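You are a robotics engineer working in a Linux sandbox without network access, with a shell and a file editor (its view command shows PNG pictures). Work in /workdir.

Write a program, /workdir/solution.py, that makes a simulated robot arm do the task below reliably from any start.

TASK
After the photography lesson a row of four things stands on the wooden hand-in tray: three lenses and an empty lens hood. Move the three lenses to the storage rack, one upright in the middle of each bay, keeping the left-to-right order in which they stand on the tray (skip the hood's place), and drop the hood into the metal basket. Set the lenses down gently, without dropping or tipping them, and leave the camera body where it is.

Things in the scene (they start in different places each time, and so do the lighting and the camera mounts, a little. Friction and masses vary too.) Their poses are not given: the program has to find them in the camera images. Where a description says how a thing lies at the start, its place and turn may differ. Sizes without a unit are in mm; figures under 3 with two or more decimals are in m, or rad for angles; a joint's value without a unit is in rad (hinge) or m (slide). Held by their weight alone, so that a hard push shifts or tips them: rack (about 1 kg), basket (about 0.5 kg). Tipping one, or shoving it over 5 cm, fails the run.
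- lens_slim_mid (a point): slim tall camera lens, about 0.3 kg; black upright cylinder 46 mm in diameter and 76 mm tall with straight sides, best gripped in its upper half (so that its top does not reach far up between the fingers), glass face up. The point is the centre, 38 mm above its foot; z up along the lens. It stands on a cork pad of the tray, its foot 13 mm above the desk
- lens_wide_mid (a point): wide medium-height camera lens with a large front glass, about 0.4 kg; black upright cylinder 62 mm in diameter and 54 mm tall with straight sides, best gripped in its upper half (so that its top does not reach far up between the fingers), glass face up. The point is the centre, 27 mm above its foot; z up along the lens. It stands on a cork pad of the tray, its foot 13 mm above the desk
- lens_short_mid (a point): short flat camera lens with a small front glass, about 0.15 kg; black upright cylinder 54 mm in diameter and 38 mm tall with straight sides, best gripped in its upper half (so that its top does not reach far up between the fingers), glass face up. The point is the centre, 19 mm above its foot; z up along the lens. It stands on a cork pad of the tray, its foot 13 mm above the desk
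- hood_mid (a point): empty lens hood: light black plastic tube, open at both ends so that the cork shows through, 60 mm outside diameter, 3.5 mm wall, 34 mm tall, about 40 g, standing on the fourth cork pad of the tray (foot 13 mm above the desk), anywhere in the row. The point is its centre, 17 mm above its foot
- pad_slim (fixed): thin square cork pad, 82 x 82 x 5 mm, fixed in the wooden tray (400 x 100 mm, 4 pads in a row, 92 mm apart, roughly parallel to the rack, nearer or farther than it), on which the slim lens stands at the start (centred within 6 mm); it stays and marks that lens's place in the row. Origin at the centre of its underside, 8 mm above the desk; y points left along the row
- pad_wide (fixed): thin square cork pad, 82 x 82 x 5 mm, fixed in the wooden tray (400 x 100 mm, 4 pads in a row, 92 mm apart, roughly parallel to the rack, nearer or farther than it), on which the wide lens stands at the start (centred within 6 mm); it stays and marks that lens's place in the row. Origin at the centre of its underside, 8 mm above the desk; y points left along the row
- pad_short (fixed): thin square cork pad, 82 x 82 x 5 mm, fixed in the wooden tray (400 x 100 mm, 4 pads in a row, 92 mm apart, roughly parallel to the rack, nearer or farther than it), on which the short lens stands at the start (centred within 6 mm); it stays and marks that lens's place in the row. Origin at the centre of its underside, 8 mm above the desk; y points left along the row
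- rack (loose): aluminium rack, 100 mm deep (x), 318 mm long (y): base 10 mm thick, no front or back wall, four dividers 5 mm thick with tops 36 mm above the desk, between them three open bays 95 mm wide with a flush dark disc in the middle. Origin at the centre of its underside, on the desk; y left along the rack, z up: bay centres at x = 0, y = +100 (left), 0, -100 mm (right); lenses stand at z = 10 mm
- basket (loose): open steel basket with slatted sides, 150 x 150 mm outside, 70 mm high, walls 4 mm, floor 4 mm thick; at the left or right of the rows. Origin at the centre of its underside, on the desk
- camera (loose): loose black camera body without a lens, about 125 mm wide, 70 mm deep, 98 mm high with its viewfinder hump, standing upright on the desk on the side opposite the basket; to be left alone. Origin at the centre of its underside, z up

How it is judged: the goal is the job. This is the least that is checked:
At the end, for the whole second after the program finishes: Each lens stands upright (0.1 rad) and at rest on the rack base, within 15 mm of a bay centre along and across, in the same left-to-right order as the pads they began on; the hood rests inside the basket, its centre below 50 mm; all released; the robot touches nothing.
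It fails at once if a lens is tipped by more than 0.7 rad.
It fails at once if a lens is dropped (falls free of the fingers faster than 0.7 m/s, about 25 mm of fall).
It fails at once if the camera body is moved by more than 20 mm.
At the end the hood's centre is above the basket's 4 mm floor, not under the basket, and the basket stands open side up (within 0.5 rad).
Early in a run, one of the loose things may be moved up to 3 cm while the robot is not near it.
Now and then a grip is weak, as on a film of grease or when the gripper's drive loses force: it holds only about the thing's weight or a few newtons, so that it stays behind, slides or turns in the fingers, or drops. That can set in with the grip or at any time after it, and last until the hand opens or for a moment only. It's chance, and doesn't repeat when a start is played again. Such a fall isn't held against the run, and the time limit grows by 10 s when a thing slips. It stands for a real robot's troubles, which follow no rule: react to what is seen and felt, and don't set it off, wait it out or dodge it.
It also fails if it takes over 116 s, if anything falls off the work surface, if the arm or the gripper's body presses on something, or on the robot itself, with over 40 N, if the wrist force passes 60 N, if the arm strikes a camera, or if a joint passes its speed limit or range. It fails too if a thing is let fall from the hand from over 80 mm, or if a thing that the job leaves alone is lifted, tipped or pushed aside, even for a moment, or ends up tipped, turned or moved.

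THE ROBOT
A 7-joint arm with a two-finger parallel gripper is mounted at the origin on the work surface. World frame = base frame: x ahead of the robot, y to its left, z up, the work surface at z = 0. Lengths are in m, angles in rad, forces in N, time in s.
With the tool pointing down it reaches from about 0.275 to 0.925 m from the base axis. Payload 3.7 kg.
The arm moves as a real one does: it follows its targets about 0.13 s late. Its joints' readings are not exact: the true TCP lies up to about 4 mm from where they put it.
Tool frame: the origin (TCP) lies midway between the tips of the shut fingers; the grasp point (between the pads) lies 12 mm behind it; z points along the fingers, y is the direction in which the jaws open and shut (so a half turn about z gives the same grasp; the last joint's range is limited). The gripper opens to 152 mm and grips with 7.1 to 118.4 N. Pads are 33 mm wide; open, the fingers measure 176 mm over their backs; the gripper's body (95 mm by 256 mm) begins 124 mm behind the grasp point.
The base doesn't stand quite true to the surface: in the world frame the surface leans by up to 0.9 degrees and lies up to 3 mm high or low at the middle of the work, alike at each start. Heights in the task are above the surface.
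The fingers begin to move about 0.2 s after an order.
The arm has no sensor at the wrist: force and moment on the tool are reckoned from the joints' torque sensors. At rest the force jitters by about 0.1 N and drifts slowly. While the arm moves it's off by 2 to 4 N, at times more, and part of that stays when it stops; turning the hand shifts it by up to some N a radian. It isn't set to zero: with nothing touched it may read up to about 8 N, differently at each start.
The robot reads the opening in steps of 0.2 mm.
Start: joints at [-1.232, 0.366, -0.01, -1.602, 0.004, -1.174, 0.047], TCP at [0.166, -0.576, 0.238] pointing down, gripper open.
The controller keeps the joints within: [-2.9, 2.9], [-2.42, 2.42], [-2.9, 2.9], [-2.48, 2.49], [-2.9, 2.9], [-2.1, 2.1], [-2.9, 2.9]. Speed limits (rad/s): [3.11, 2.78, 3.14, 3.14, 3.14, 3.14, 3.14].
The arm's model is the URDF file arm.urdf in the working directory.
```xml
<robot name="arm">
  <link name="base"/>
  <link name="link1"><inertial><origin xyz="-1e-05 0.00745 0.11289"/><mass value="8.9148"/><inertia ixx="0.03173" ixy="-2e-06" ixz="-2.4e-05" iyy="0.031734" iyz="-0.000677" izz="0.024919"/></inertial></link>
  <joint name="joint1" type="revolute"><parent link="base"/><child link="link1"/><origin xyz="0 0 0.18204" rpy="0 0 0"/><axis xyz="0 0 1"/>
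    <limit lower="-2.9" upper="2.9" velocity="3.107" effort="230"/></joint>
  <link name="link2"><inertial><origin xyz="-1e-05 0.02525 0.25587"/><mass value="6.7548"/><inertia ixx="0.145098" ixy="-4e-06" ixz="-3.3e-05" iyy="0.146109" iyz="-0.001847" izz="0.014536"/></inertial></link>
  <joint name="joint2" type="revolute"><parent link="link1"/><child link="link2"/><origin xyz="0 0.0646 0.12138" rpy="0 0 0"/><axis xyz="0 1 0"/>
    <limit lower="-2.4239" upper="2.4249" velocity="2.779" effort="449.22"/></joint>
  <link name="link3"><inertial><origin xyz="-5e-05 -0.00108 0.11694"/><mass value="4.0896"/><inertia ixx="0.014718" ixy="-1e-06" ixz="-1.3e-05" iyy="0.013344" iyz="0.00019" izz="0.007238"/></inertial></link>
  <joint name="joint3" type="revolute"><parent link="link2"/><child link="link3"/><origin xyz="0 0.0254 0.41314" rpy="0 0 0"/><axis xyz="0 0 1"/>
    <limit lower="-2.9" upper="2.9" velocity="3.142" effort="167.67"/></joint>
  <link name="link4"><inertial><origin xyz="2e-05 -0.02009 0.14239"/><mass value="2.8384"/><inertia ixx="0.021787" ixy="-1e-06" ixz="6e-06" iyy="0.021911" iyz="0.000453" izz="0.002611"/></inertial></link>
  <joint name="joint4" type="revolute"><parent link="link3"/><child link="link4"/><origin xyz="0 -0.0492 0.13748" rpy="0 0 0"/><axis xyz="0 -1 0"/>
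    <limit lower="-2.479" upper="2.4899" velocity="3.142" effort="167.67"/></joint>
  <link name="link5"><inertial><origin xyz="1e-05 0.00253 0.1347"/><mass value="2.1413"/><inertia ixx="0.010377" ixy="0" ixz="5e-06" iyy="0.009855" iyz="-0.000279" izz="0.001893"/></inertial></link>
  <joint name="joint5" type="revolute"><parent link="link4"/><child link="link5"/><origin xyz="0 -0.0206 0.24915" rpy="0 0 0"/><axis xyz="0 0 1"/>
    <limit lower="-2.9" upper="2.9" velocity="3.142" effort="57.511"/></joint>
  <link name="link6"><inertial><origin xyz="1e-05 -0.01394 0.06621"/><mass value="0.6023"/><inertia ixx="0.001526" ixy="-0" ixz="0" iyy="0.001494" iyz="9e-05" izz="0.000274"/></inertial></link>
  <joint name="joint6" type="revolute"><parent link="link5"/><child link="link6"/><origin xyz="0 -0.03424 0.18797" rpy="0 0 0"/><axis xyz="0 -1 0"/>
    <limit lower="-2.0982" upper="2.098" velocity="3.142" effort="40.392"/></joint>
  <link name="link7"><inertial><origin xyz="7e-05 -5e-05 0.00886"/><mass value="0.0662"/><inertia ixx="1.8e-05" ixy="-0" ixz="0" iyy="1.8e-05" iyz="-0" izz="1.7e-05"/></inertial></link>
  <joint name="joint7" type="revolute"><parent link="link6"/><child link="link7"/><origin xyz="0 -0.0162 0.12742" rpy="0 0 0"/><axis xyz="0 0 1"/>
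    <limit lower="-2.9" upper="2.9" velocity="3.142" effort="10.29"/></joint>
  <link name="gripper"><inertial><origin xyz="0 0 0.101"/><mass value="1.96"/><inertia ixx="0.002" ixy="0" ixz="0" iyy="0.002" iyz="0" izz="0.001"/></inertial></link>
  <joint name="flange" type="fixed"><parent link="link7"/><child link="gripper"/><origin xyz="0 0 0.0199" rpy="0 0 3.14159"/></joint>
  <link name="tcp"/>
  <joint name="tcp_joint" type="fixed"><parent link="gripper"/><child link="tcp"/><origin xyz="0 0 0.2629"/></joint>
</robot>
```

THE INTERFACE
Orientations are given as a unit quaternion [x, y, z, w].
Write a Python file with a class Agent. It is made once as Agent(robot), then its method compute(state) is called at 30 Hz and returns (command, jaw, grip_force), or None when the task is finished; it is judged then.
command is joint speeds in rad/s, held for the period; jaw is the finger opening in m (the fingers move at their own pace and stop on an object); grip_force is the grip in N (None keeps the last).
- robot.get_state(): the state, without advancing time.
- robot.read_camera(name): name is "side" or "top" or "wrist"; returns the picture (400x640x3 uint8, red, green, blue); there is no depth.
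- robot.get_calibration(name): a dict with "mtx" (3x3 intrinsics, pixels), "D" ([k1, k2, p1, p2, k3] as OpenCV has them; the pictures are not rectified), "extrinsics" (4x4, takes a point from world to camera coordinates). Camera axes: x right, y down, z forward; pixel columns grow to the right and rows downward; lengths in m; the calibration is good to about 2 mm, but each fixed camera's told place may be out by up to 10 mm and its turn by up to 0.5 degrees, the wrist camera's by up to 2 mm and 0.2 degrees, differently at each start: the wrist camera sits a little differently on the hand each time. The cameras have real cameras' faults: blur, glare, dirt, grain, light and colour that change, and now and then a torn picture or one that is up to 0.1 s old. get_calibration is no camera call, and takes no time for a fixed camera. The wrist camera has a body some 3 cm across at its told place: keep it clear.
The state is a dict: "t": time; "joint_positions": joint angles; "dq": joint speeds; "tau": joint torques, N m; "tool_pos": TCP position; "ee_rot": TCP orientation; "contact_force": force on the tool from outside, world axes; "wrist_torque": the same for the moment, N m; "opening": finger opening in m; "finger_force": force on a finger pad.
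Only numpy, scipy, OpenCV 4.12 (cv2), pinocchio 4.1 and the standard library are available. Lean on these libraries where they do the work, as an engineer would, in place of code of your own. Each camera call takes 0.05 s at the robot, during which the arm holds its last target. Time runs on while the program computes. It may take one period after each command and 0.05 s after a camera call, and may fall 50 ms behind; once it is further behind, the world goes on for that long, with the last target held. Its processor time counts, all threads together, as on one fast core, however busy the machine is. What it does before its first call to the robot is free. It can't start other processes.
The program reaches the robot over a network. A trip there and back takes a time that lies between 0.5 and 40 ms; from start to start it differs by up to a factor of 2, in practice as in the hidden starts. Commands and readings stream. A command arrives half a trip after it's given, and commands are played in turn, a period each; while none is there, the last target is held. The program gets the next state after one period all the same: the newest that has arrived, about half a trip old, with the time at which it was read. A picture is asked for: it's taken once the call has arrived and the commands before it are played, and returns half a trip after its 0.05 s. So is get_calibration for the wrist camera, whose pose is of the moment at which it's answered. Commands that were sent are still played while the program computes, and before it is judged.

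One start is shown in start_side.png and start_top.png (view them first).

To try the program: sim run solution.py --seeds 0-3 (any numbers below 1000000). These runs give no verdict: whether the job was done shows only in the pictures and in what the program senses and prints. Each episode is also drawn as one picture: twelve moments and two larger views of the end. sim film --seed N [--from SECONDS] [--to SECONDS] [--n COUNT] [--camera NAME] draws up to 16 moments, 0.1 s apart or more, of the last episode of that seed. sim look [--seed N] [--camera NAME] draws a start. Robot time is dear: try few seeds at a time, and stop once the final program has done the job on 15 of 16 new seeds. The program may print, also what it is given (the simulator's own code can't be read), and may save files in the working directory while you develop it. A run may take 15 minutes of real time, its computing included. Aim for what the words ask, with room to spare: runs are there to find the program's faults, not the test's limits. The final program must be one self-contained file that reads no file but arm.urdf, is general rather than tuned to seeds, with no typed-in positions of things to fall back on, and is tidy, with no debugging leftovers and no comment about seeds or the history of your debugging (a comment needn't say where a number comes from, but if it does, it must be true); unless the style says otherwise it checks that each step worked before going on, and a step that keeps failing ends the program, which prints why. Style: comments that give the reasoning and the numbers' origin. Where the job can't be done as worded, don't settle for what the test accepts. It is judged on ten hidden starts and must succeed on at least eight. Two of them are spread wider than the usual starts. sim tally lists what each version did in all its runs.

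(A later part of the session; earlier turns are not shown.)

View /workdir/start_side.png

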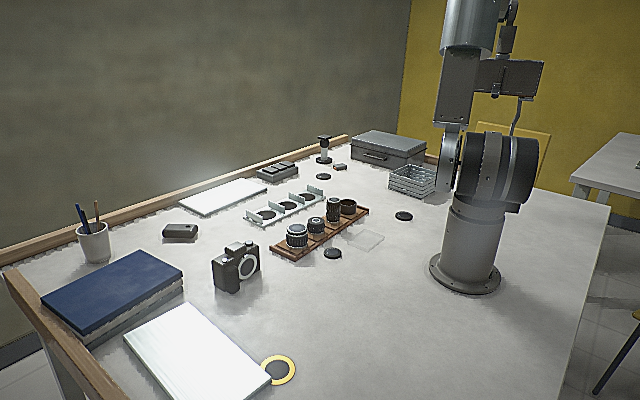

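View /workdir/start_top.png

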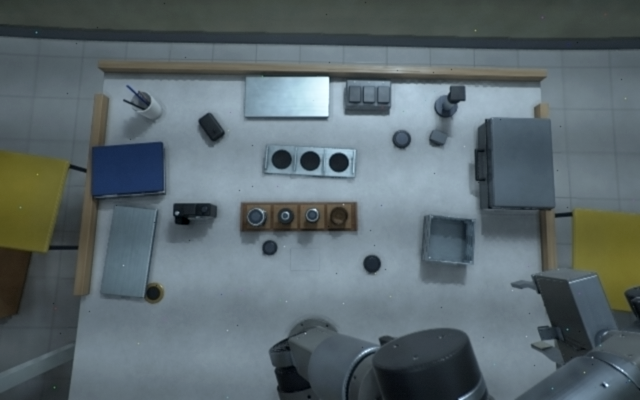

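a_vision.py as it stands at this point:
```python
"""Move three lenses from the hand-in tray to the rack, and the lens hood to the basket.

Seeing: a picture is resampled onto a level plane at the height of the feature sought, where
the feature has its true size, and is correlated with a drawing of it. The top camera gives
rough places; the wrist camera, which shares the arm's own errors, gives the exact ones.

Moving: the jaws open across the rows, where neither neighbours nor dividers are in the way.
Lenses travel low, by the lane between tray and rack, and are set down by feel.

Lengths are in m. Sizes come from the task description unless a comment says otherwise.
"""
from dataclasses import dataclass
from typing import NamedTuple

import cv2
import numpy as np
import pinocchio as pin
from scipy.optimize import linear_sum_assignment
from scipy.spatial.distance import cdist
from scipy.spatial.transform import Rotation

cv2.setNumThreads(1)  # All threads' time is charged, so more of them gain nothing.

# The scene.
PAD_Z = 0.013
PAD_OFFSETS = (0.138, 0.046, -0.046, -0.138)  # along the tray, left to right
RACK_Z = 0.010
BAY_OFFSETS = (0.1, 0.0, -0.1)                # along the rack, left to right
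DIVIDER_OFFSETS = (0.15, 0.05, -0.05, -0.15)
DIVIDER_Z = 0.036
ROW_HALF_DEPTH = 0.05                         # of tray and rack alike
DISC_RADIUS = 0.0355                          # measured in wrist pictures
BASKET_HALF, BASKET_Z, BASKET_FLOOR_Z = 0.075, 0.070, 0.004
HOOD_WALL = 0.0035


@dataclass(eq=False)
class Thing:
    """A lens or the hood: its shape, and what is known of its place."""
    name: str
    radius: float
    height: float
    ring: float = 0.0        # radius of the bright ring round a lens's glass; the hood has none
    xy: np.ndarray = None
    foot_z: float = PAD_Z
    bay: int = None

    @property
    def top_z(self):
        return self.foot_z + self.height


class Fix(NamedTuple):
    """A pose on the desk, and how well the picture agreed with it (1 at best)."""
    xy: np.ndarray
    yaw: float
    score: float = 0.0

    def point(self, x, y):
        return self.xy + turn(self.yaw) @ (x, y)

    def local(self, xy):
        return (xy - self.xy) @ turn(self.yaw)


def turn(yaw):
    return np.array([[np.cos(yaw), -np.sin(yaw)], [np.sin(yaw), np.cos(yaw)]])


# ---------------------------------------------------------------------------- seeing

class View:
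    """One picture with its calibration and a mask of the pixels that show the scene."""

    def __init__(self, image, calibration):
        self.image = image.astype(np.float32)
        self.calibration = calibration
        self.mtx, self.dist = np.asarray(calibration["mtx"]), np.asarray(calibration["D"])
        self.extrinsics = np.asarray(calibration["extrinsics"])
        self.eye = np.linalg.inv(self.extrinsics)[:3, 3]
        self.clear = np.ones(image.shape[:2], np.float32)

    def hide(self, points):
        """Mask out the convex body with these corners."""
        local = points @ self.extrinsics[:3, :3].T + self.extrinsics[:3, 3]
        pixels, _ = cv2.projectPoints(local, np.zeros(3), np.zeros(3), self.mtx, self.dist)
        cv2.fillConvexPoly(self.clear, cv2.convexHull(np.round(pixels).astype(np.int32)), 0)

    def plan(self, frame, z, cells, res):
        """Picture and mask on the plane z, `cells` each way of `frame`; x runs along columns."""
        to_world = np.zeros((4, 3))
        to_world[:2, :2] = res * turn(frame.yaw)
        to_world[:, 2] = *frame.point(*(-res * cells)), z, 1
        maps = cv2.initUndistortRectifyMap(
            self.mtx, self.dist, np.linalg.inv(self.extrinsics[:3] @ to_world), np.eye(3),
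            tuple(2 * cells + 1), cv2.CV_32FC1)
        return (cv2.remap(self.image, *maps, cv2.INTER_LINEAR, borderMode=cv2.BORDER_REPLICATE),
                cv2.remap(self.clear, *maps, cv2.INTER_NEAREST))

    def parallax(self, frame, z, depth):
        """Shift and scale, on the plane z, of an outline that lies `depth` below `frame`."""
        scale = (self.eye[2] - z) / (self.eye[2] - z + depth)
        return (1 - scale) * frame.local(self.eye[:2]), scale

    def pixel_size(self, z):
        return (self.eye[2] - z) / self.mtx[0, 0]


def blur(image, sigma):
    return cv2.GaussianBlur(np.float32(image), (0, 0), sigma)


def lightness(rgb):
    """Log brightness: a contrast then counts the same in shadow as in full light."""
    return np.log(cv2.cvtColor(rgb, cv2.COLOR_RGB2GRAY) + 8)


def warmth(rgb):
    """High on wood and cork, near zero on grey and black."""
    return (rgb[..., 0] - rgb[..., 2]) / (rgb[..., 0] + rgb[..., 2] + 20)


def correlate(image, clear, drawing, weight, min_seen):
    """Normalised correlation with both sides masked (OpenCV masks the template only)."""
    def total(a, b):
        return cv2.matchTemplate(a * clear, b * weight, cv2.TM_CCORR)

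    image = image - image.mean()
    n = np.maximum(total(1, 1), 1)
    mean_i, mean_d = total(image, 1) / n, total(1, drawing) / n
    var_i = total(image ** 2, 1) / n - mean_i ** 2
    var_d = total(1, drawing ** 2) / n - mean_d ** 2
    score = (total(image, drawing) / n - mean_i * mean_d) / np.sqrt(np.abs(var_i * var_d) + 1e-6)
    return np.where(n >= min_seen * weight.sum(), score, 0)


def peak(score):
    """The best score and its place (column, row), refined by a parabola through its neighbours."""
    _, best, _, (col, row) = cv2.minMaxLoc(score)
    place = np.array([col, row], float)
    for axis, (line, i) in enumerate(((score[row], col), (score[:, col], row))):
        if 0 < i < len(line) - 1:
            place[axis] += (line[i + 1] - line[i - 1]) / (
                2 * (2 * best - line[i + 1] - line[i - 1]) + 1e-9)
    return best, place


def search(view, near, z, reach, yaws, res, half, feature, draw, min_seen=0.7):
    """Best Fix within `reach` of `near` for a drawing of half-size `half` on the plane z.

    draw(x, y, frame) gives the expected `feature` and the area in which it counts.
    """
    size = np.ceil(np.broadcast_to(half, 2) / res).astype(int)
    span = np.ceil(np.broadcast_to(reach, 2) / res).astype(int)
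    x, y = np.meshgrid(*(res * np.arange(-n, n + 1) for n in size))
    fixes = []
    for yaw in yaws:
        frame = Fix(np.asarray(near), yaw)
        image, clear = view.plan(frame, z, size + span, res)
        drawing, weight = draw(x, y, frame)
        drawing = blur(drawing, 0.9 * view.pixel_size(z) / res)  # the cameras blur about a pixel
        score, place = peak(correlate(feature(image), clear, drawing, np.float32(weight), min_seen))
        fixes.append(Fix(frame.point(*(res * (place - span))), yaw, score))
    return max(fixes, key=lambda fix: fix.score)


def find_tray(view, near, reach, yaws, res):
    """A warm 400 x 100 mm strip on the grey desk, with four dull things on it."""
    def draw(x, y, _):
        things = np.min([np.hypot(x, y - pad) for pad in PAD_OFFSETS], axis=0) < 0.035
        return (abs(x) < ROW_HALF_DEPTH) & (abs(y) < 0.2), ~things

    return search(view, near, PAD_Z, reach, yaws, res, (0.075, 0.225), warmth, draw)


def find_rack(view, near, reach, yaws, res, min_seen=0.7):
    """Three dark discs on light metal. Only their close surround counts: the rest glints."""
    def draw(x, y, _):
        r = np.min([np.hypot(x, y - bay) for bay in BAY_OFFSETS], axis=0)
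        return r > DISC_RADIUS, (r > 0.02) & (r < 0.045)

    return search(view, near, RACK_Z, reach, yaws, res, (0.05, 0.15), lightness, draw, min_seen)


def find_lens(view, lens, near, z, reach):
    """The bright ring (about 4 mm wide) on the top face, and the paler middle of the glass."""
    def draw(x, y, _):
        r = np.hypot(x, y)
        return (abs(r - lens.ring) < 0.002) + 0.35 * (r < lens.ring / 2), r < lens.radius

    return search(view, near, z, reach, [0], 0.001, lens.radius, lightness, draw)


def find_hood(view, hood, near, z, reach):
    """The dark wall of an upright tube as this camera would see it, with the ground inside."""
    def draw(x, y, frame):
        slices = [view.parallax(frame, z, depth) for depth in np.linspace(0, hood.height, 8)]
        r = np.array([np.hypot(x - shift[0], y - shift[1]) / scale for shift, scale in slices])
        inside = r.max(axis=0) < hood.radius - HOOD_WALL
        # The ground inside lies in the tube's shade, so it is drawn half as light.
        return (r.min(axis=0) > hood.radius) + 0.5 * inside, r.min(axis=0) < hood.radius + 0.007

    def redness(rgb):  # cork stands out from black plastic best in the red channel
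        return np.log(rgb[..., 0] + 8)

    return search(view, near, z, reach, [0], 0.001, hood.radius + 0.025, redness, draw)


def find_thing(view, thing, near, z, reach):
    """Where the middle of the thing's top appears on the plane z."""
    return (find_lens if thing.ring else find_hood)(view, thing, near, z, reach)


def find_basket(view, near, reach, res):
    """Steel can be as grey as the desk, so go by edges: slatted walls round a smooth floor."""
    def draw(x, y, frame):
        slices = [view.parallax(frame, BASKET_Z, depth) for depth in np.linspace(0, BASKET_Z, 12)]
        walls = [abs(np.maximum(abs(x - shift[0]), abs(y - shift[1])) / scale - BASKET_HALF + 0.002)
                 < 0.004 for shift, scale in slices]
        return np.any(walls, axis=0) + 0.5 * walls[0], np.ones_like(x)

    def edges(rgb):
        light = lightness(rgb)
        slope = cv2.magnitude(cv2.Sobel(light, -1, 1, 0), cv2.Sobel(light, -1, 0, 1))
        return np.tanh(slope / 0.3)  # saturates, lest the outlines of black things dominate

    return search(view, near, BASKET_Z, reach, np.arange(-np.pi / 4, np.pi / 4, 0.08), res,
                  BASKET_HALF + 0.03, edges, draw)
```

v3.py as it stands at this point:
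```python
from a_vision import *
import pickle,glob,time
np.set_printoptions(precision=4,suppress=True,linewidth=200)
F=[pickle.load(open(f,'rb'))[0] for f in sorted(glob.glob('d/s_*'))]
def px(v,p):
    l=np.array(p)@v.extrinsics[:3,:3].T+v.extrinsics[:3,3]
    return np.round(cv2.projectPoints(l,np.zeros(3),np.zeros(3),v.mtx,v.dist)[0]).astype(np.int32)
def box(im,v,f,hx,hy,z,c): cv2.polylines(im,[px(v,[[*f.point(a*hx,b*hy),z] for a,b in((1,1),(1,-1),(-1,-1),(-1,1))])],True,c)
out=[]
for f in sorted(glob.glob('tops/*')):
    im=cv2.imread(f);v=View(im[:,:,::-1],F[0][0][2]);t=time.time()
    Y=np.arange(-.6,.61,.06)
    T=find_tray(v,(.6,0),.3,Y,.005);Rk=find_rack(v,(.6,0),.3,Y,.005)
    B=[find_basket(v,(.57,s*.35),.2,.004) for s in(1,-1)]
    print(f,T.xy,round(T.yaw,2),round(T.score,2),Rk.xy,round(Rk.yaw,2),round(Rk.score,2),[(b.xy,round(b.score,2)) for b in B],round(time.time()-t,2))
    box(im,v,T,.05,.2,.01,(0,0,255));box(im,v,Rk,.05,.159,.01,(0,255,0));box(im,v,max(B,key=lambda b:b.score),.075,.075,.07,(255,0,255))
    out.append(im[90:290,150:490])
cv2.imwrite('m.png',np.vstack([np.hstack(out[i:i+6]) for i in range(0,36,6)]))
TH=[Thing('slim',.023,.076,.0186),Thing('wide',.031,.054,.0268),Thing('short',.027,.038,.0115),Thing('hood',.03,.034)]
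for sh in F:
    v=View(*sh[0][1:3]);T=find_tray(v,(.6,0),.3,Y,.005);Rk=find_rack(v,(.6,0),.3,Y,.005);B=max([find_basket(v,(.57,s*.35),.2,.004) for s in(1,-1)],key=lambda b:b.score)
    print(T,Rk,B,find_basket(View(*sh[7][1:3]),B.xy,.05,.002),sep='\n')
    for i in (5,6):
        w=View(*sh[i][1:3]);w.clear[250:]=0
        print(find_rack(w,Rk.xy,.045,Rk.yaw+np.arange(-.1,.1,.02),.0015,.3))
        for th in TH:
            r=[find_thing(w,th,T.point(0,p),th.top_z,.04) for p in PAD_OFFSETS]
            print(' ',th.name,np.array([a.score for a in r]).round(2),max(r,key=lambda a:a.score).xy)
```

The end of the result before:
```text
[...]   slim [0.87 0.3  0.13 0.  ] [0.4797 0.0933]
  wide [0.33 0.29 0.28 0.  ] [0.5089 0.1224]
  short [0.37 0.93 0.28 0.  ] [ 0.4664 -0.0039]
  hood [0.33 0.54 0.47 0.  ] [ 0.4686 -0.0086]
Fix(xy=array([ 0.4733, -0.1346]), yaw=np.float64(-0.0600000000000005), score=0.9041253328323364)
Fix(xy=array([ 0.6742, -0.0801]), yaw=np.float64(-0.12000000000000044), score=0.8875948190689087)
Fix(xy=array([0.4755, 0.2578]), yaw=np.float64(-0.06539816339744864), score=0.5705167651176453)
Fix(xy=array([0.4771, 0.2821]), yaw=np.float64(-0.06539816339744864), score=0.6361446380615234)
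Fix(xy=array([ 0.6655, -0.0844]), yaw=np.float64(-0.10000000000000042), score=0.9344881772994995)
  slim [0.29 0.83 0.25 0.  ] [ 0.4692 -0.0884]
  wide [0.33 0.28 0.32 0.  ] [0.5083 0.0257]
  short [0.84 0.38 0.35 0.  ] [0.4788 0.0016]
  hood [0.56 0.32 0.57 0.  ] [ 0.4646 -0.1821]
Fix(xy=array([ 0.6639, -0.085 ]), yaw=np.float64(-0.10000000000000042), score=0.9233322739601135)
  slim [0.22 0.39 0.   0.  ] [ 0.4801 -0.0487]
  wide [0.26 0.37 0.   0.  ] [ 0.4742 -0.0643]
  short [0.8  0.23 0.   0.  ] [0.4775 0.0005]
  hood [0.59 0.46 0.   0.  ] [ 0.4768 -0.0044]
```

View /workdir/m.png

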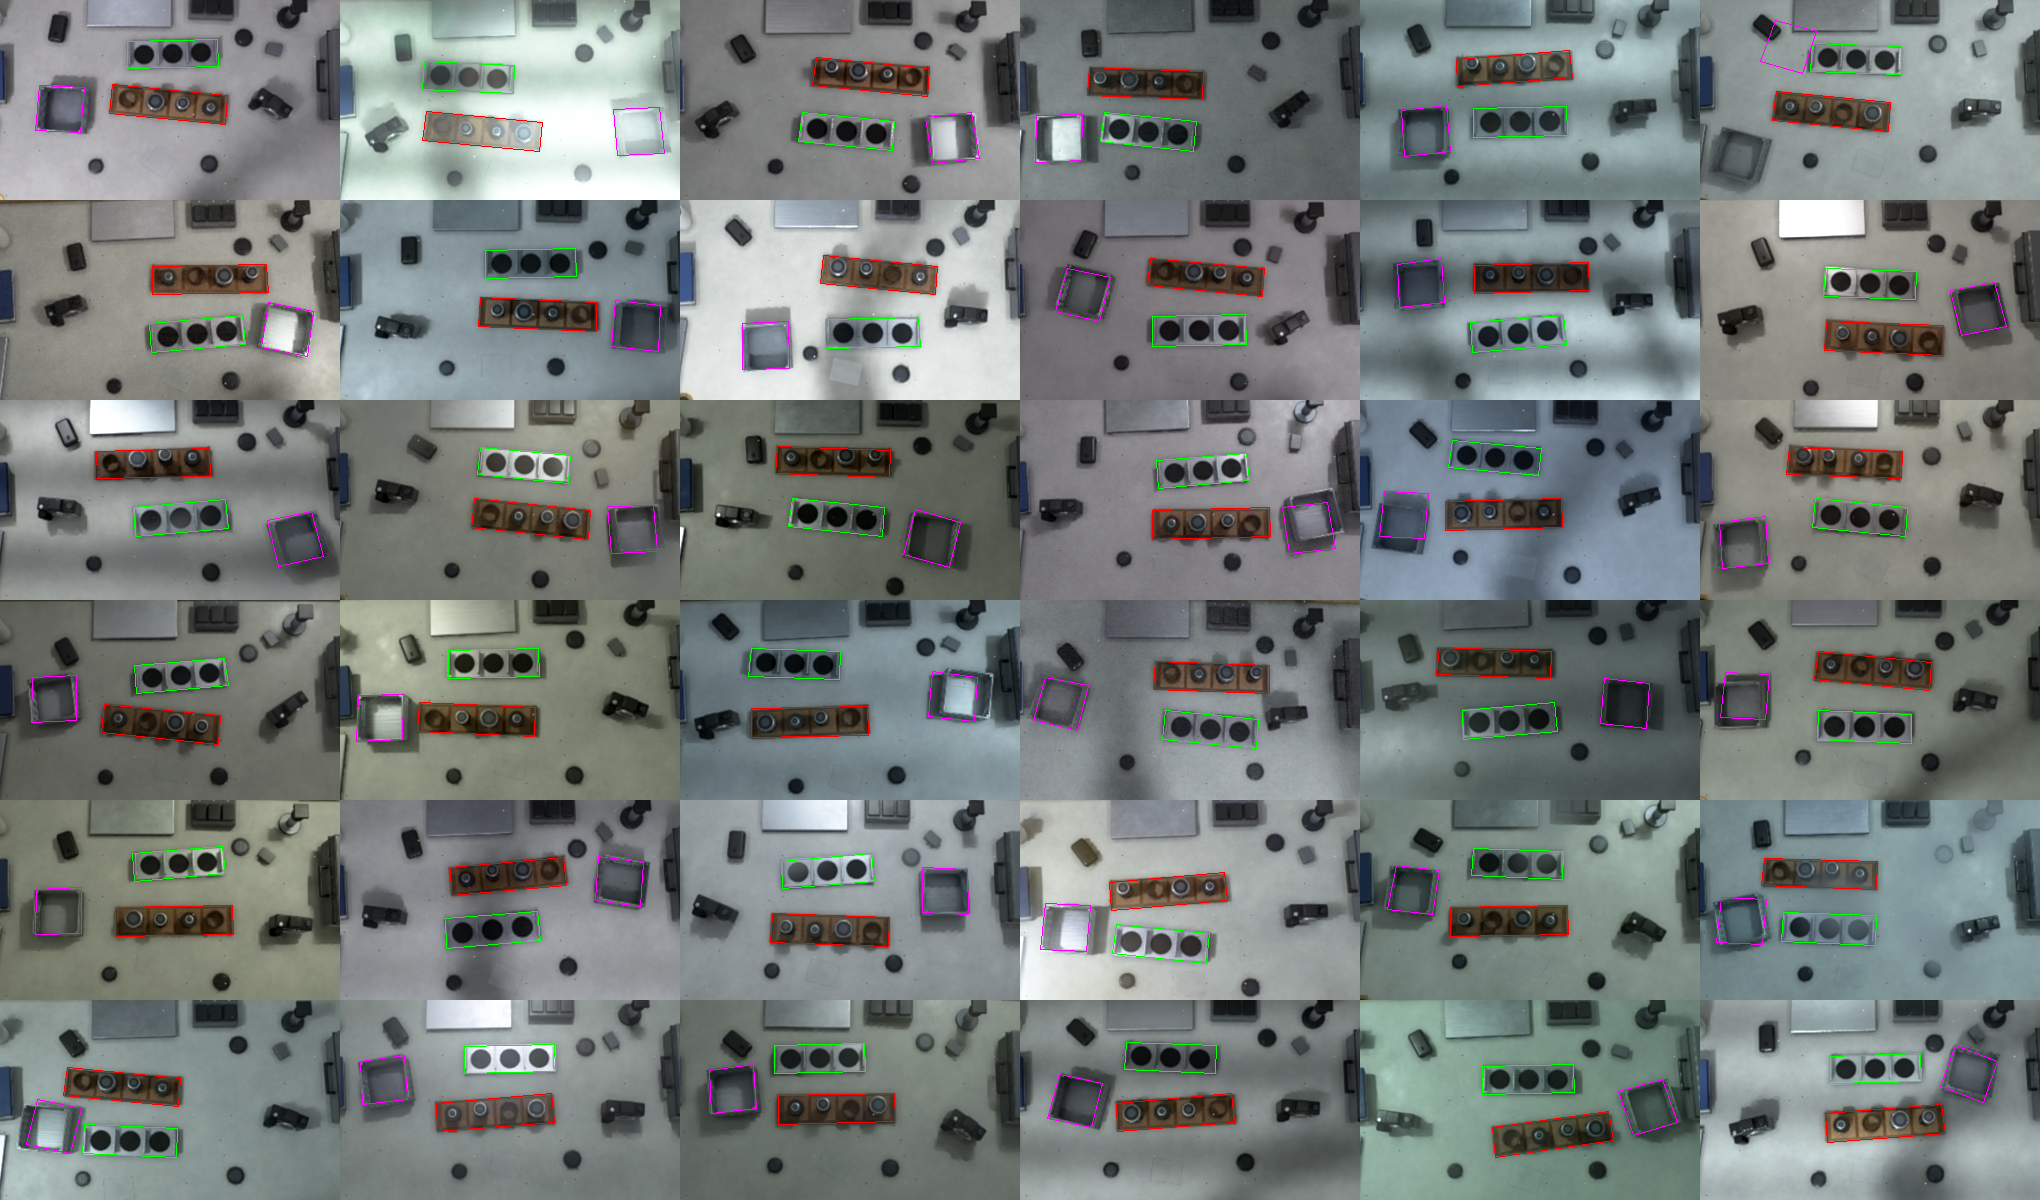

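```bash
cd /workdir; python3 - <<'E'
s=open('a_vision.py').read()
s=s[:s.index('def find_basket')]+'''def find_camera_body(view, near, reach):
    """A dark oblong. Seen from above, its main block is about 50 mm deep."""
    def draw(x, y, _):
        outside = np.maximum(abs(x) - 0.025, abs(y) - CAMERA_HALF[1])
        return outside > 0, outside < 0.02

    return search(view, near, CAMERA_Z / 2, reach, np.arange(-np.pi / 2, np.pi / 2, 0.2), 0.005,
                  (0.045, 0.085), lightness, draw)


def find_basket(views, near, reach, res):
    """The basket's rim: four straight edges, each of which must show.

    Steel can be as grey as the desk, so only edges count. Those of the rim coincide in all
    views, while those of shadows and lower slats do not.
    """
    half, span = round((BASKET_HALF - 0.001) / res), round(reach / res)
    cells = np.full(2, half + span)

    def opposite_sides(light, clear):
        """Edge strength along the two sides that cross the x axis, for each place of the centre."""
        slope = cv2.blur(cv2.Sobel(light, -1, 1, 0), (1, 9))
        edge = np.tanh(abs(slope) / 0.4) * clear  # saturates, lest black things' outlines dominate
        side = cv2.blur(edge, (1, 2 * half - 1))[half:-half]
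        return side[:, :-2 * half] * side[:, 2 * half:]

    fixes = []
    for yaw in np.arange(-np.pi / 4, np.pi / 4, 0.05):
        frame, product = Fix(np.asarray(near), yaw), 1.0
        for view in views:
            image, clear = view.plan(frame, BASKET_Z, cells, res)
            light = lightness(image)
            product = product * opposite_sides(light, clear) * opposite_sides(light.T, clear.T).T
        score, place = peak(abs(product) ** (0.25 / len(views)))
        fixes.append(Fix(frame.point(*(res * (place - span))), yaw, score))
    return max(fixes, key=lambda fix: fix.score)
'''
s=s.replace("HOOD_WALL = 0.0035","CAMERA_HALF, CAMERA_Z = (0.035, 0.0625), 0.098\nHOOD_WALL = 0.0035")
s=s.replace('''        return (xy - self.xy) @ turn(self.yaw)
''','''        return (xy - self.xy) @ turn(self.yaw)

    def box(self, half_x, half_y, top_z):
        """Corners of a box that stands on the desk at this pose."""
        return np.array([[*self.point(x, y), z] for x in (-half_x, half_x)
                         for y in (-half_y, half_y) for z in (0, top_z)])
''')
open('a_vision.py','w').write(s)
s=open('v3.py').read()
s=s.replace("B=[find_basket(v,(.57,s*.35),.2,.004) for s in(1,-1)]","""v.hide(T.box(.05,.2,.03));v.hide(Rk.box(.05,.159,.03));mid=(T.xy+Rk.xy)/2
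    B=[find_basket([v],(mid[0],s*.38),.22,.004) for s in(1,-1)];b=max(B,key=lambda b:b.score)
    C=find_camera_body(v,(mid[0],-np.sign(b.xy[1])*.38),.2);box(im,v,C,.035,.0625,.05,(255,255,0))""")
s=s.replace("print(f,T.xy,round(T.yaw,2),round(T.score,2),Rk.xy,round(Rk.yaw,2),round(Rk.score,2),","print(f,mid,C.xy,round(C.score,2),")
s=s[:s.index('TH=')]+'''out=[]
for sh in F:
    v=View(*sh[0][1:3]);B=find_basket([v],(.55,.38),.2,.004)
    w=View(*sh[7][1:3]);b=find_basket([w],B.xy,.06,.002);print(B,b,find_basket([View(*sh[3][1:3])],(.52,-.35),.06,.002),find_basket([View(*sh[5][1:3])],(.52,0),.06,.002))
    im=sh[7][1][:,:,::-1].copy();box(im,w,b,.075,.075,.07,(255,0,255));out.append(cv2.resize(im[50:270,200:440],None,fx=2,fy=2))
cv2.imwrite('m2.png',np.hstack(out))
'''
open('v3.py','w').write(s)
E
python3 v3.py
```

View /workdir/m.png

View /workdir/m2.png

```text
tops/10.png [ 0.621  -0.0159] [ 0.8351 -0.4424] 0.8 [(array([0.5059, 0.3084]), 0.93), (array([ 0.823, -0.163]), 0.79)] 0.12
tops/11.png [0.5344 0.1073] [0.7206 0.3486] 0.82 [(array([0.3775, 0.5995]), 0.72), (array([ 0.4214, -0.4218]), 0.75)] 0.12
tops/12.png [ 0.5323 -0.0441] [0.7236 0.3518] 0.81 [(array([0.4829, 0.4956]), 0.64), (array([ 0.4059, -0.3422]), 1.0)] 0.12
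tops/13.png [0.5237 0.1364] [ 0.5045 -0.3491] 0.77 [(array([0.4192, 0.4132]), 0.98), (array([ 0.8197, -0.3212]), 0.59)] 0.13
tops/14.png [0.5656 0.0321] [ 0.5291 -0.5444] 0.75 [(array([0.435 , 0.3406]), 0.93), (array([ 0.8386, -0.3975]), 0.66)] 0.11
tops/15.png [0.6007 0.0769] [ 0.8306 -0.4601] 0.78 [(array([0.367 , 0.3858]), 0.75), (array([ 0.8109, -0.1781]), 0.63)] 0.11
tops/16.png [ 0.5212 -0.1276] [0.691  0.3047] 0.8 [(array([0.3778, 0.5942]), 0.62), (array([ 0.4287, -0.3898]), 1.0)] 0.11
tops/17.png [ 0.5842 -0.0971] [0.7185 0.3274] 0.79 [(array([0.4652, 0.4777]), 0.56), (array([ 0.4299, -0.4388]), 0.93)] 0.11
tops/18.png [ 0.5311 -0.1006] [ 0.4789 -0.3966] 0.77 [(array([0.3835, 0.2483]), 0.92), (array([ 0.4961, -0.3921]), 0.66)] 0.11
tops/19.png [ 0.5321 -0.0561] [ 0.5969 -0.5322] 0.7 [(array([0.5608, 0.3386]), 0.92), (array([ 0.7516, -0.2898]), 0.64)] 0.11
tops/20.png [0.5268 0.0055] [ 0.6078 -0.5293] 0.83 [(array([0.5815, 0.3421]), 0.91), (array([ 0.5871, -0.4781]), 0.64)] 0.11
tops/21.png [ 0.5087 -0.0364] [0.7061 0.3497] 0.86 [(array([0.4673, 0.4046]), 0.6), (array([ 0.4951, -0.3573]), 0.9)] 0.11
tops/22.png [ 0.5795 -0.0012] [0.7755 0.3363] 0.72 [(array([0.3882, 0.6121]), 0.67), (array([ 0.4025, -0.4326]), 0.87)] 0.11
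tops/23.png [ 0.5742 -0.0736] [0.7257 0.285 ] 0.79 [(array([0.6279, 0.3438]), 0.6), (array([ 0.4307, -0.4253]), 0.88)] 0.11
tops/24.png [0.5858 0.0389] [0.7183 0.3047] 0.77 [(array([0.3906, 0.6111]), 0.73), (array([ 0.3963, -0.278 ]), 0.98)] 0.12
tops/25.png [ 0.5561 -0.0716] [0.7138 0.336 ] 0.82 [(array([0.4904, 0.4638]), 0.6), (array([ 0.4752, -0.4223]), 0.97)] 0.12
tops/26.png [0.5988 0.0926] [ 0.5316 -0.373 ] 0.76 [(array([0.4469, 0.4204]), 0.86), (array([ 0.8056, -0.1741]), 0.69)] 0.12
tops/27.png [0.583  0.0486] [ 0.6122 -0.5607] 0.74 [(array([0.3997, 0.3957]), 0.93), (array([ 0.5036, -0.3693]), 0.78)] 0.11
tops/28.png [ 0.5472 -0.0162] [ 0.4681 -0.3705] 0.72 [(array([0.5467, 0.3789]), 0.98), (array([ 0.8216, -0.337 ]), 0.72)] 0.11
tops/29.png [0.5793 0.0729] [ 0.6184 -0.5774] 0.71 [(array([0.4827, 0.4108]), 0.98), (array([ 0.7452, -0.538 ]), 0.62)] 0.11
tops/30.png [0.5759 0.1528] [0.8077 0.4173] 0.85 [(array([0.4542, 0.5139]), 0.6), (array([ 0.5476, -0.3978]), 1.0)] 0.12
tops/31.png [ 0.5332 -0.0845] [ 0.4802 -0.3275] 0.76 [(array([0.5272, 0.4018]), 0.9), (array([ 0.8012, -0.3019]), 0.72)] 0.12
tops/32.png [0.5781 0.0849] [0.7318 0.3963] 0.82 [(array([0.6414, 0.4635]), 0.61), (array([ 0.5087, -0.3173]), 0.96)] 0.12
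tops/33.png [ 0.5513 -0.0088] [ 0.5321 -0.3673] 0.72 [(array([0.5569, 0.3906]), 0.93), (array([ 0.764 , -0.1733]), 0.62)] 0.11
tops/34.png [ 0.5738 -0.0359] [ 0.5869 -0.5421] 0.67 [(array([0.4981, 0.3589]), 0.94), (array([ 0.8046, -0.3111]), 0.75)] 0.11
tops/35.png [0.5369 0.0209] [0.7449 0.3214] 0.86 [(array([0.5142, 0.4033]), 0.65), (array([ 0.596 , -0.3677]), 0.94)] 0.11
tops/36.png [0.5473 0.0613] [0.7335 0.3748] 0.9 [(array([0.4892, 0.4363]), 0.7), (array([ 0.5511, -0.3105]), 0.94)] 0.11
tops/37.png [0.4876 0.0758] [ 0.4884 -0.4037] 0.73 [(array([0.4442, 0.3903]), 0.93), (array([ 0.7248, -0.5006]), 0.62)] 0.11
tops/38.png [0.5755 0.0443] [ 0.4347 -0.3821] 0.71 [(array([0.5775, 0.3876]), 0.92), (array([ 0.8441, -0.3507]), 0.75)] 0.11
tops/39.png [0.5462 0.1452] [ 0.6029 -0.534 ] 0.74 [(array([0.4525, 0.4155]), 0.94), (array([ 0.4784, -0.4955]), 0.58)] 0.11
tops/40.png [0.5014 0.1391] [ 0.4692 -0.3986] 0.75 [(array([0.4497, 0.4021]), 0.98), (array([ 0.7201, -0.4907]), 0.59)] 0.11
tops/41.png [0.5978 0.012 ] [ 0.6183 -0.5549] 0.74 [(array([0.6006, 0.3835]), 0.88), (array([ 0.8675, -0.4182]), 0.58)] 0.11
tops/42.png [0.607  0.0631] [ 0.5974 -0.5361] 0.76 [(array([0.5678, 0.3768]), 0.96), (array([ 0.8198, -0.305 ]), 0.76)] 0.11
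tops/43.png [0.6006 0.0464] [ 0.6077 -0.5596] 0.73 [(array([0.5297, 0.331 ]), 0.93), (array([ 0.8281, -0.3287]), 0.73)] 0.12
tops/44.png [ 0.5228 -0.0475] [0.7394 0.3533] 0.83 [(array([0.3601, 0.6176]), 0.59), (array([ 0.5034, -0.4178]), 0.95)] 0.11
tops/45.png [ 0.5601 -0.0471] [0.7601 0.3369] 0.8 [(array([0.4725, 0.3558]), 0.63), (array([ 0.6255, -0.358 ]), 0.96)] 0.12
Fix(xy=array([0.4943, 0.3843]), yaw=np.float64(0.014601836602552432), score=0.951257050037384) Fix(xy=array([0.517 , 0.3948]), yaw=np.float64(0.014601836602552432), score=0.846807599067688) Fix(xy=array([ 0.5725, -0.3257]), yaw=np.float64(-0.3853981633974479), score=0.2659195065498352) Fix(xy=array([0.5594, 0.0406]), yaw=np.float64(-0.03539816339744761), score=0.604090690612793)
Fix(xy=array([0.5471, 0.3453]), yaw=np.float64(0.06460183660255248), score=0.9783396124839783) Fix(xy=array([0.5499, 0.3486]), yaw=np.float64(0.11460183660255252), score=0.8748408555984497) Fix(xy=array([ 0.5086, -0.2775]), yaw=np.float64(-0.7353981633974482), score=0.28564608097076416) Fix(xy=array([0.5559, 0.0437]), yaw=np.float64(0.664601836602553), score=0.6093502044677734)
Fix(xy=array([0.5567, 0.3519]), yaw=np.float64(0.2146018366025526), score=0.8777956366539001) Fix(xy=array([0.5669, 0.3677]), yaw=np.float64(0.16460183660255256), score=0.7979341149330139) Fix(xy=array([ 0.5671, -0.3166]), yaw=np.float64(0.46460183660255283), score=0.32597413659095764) Fix(xy=array([0.523 , 0.0457]), yaw=np.float64(0.014601836602552432), score=0.5196412205696106)
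Fix(xy=array([0.4779, 0.2561]), yaw=np.float64(-0.08539816339744766), score=0.981210470199585) Fix(xy=array([0.4776, 0.2809]), yaw=np.float64(-0.08539816339744766), score=0.8668171763420105) Fix(xy=array([ 0.5211, -0.2793]), yaw=np.float64(0.614601836602553), score=0.38492879271507263) Fix(xy=array([ 0.516 , -0.0431]), yaw=np.float64(-0.08539816339744766), score=0.5796794295310974)
```

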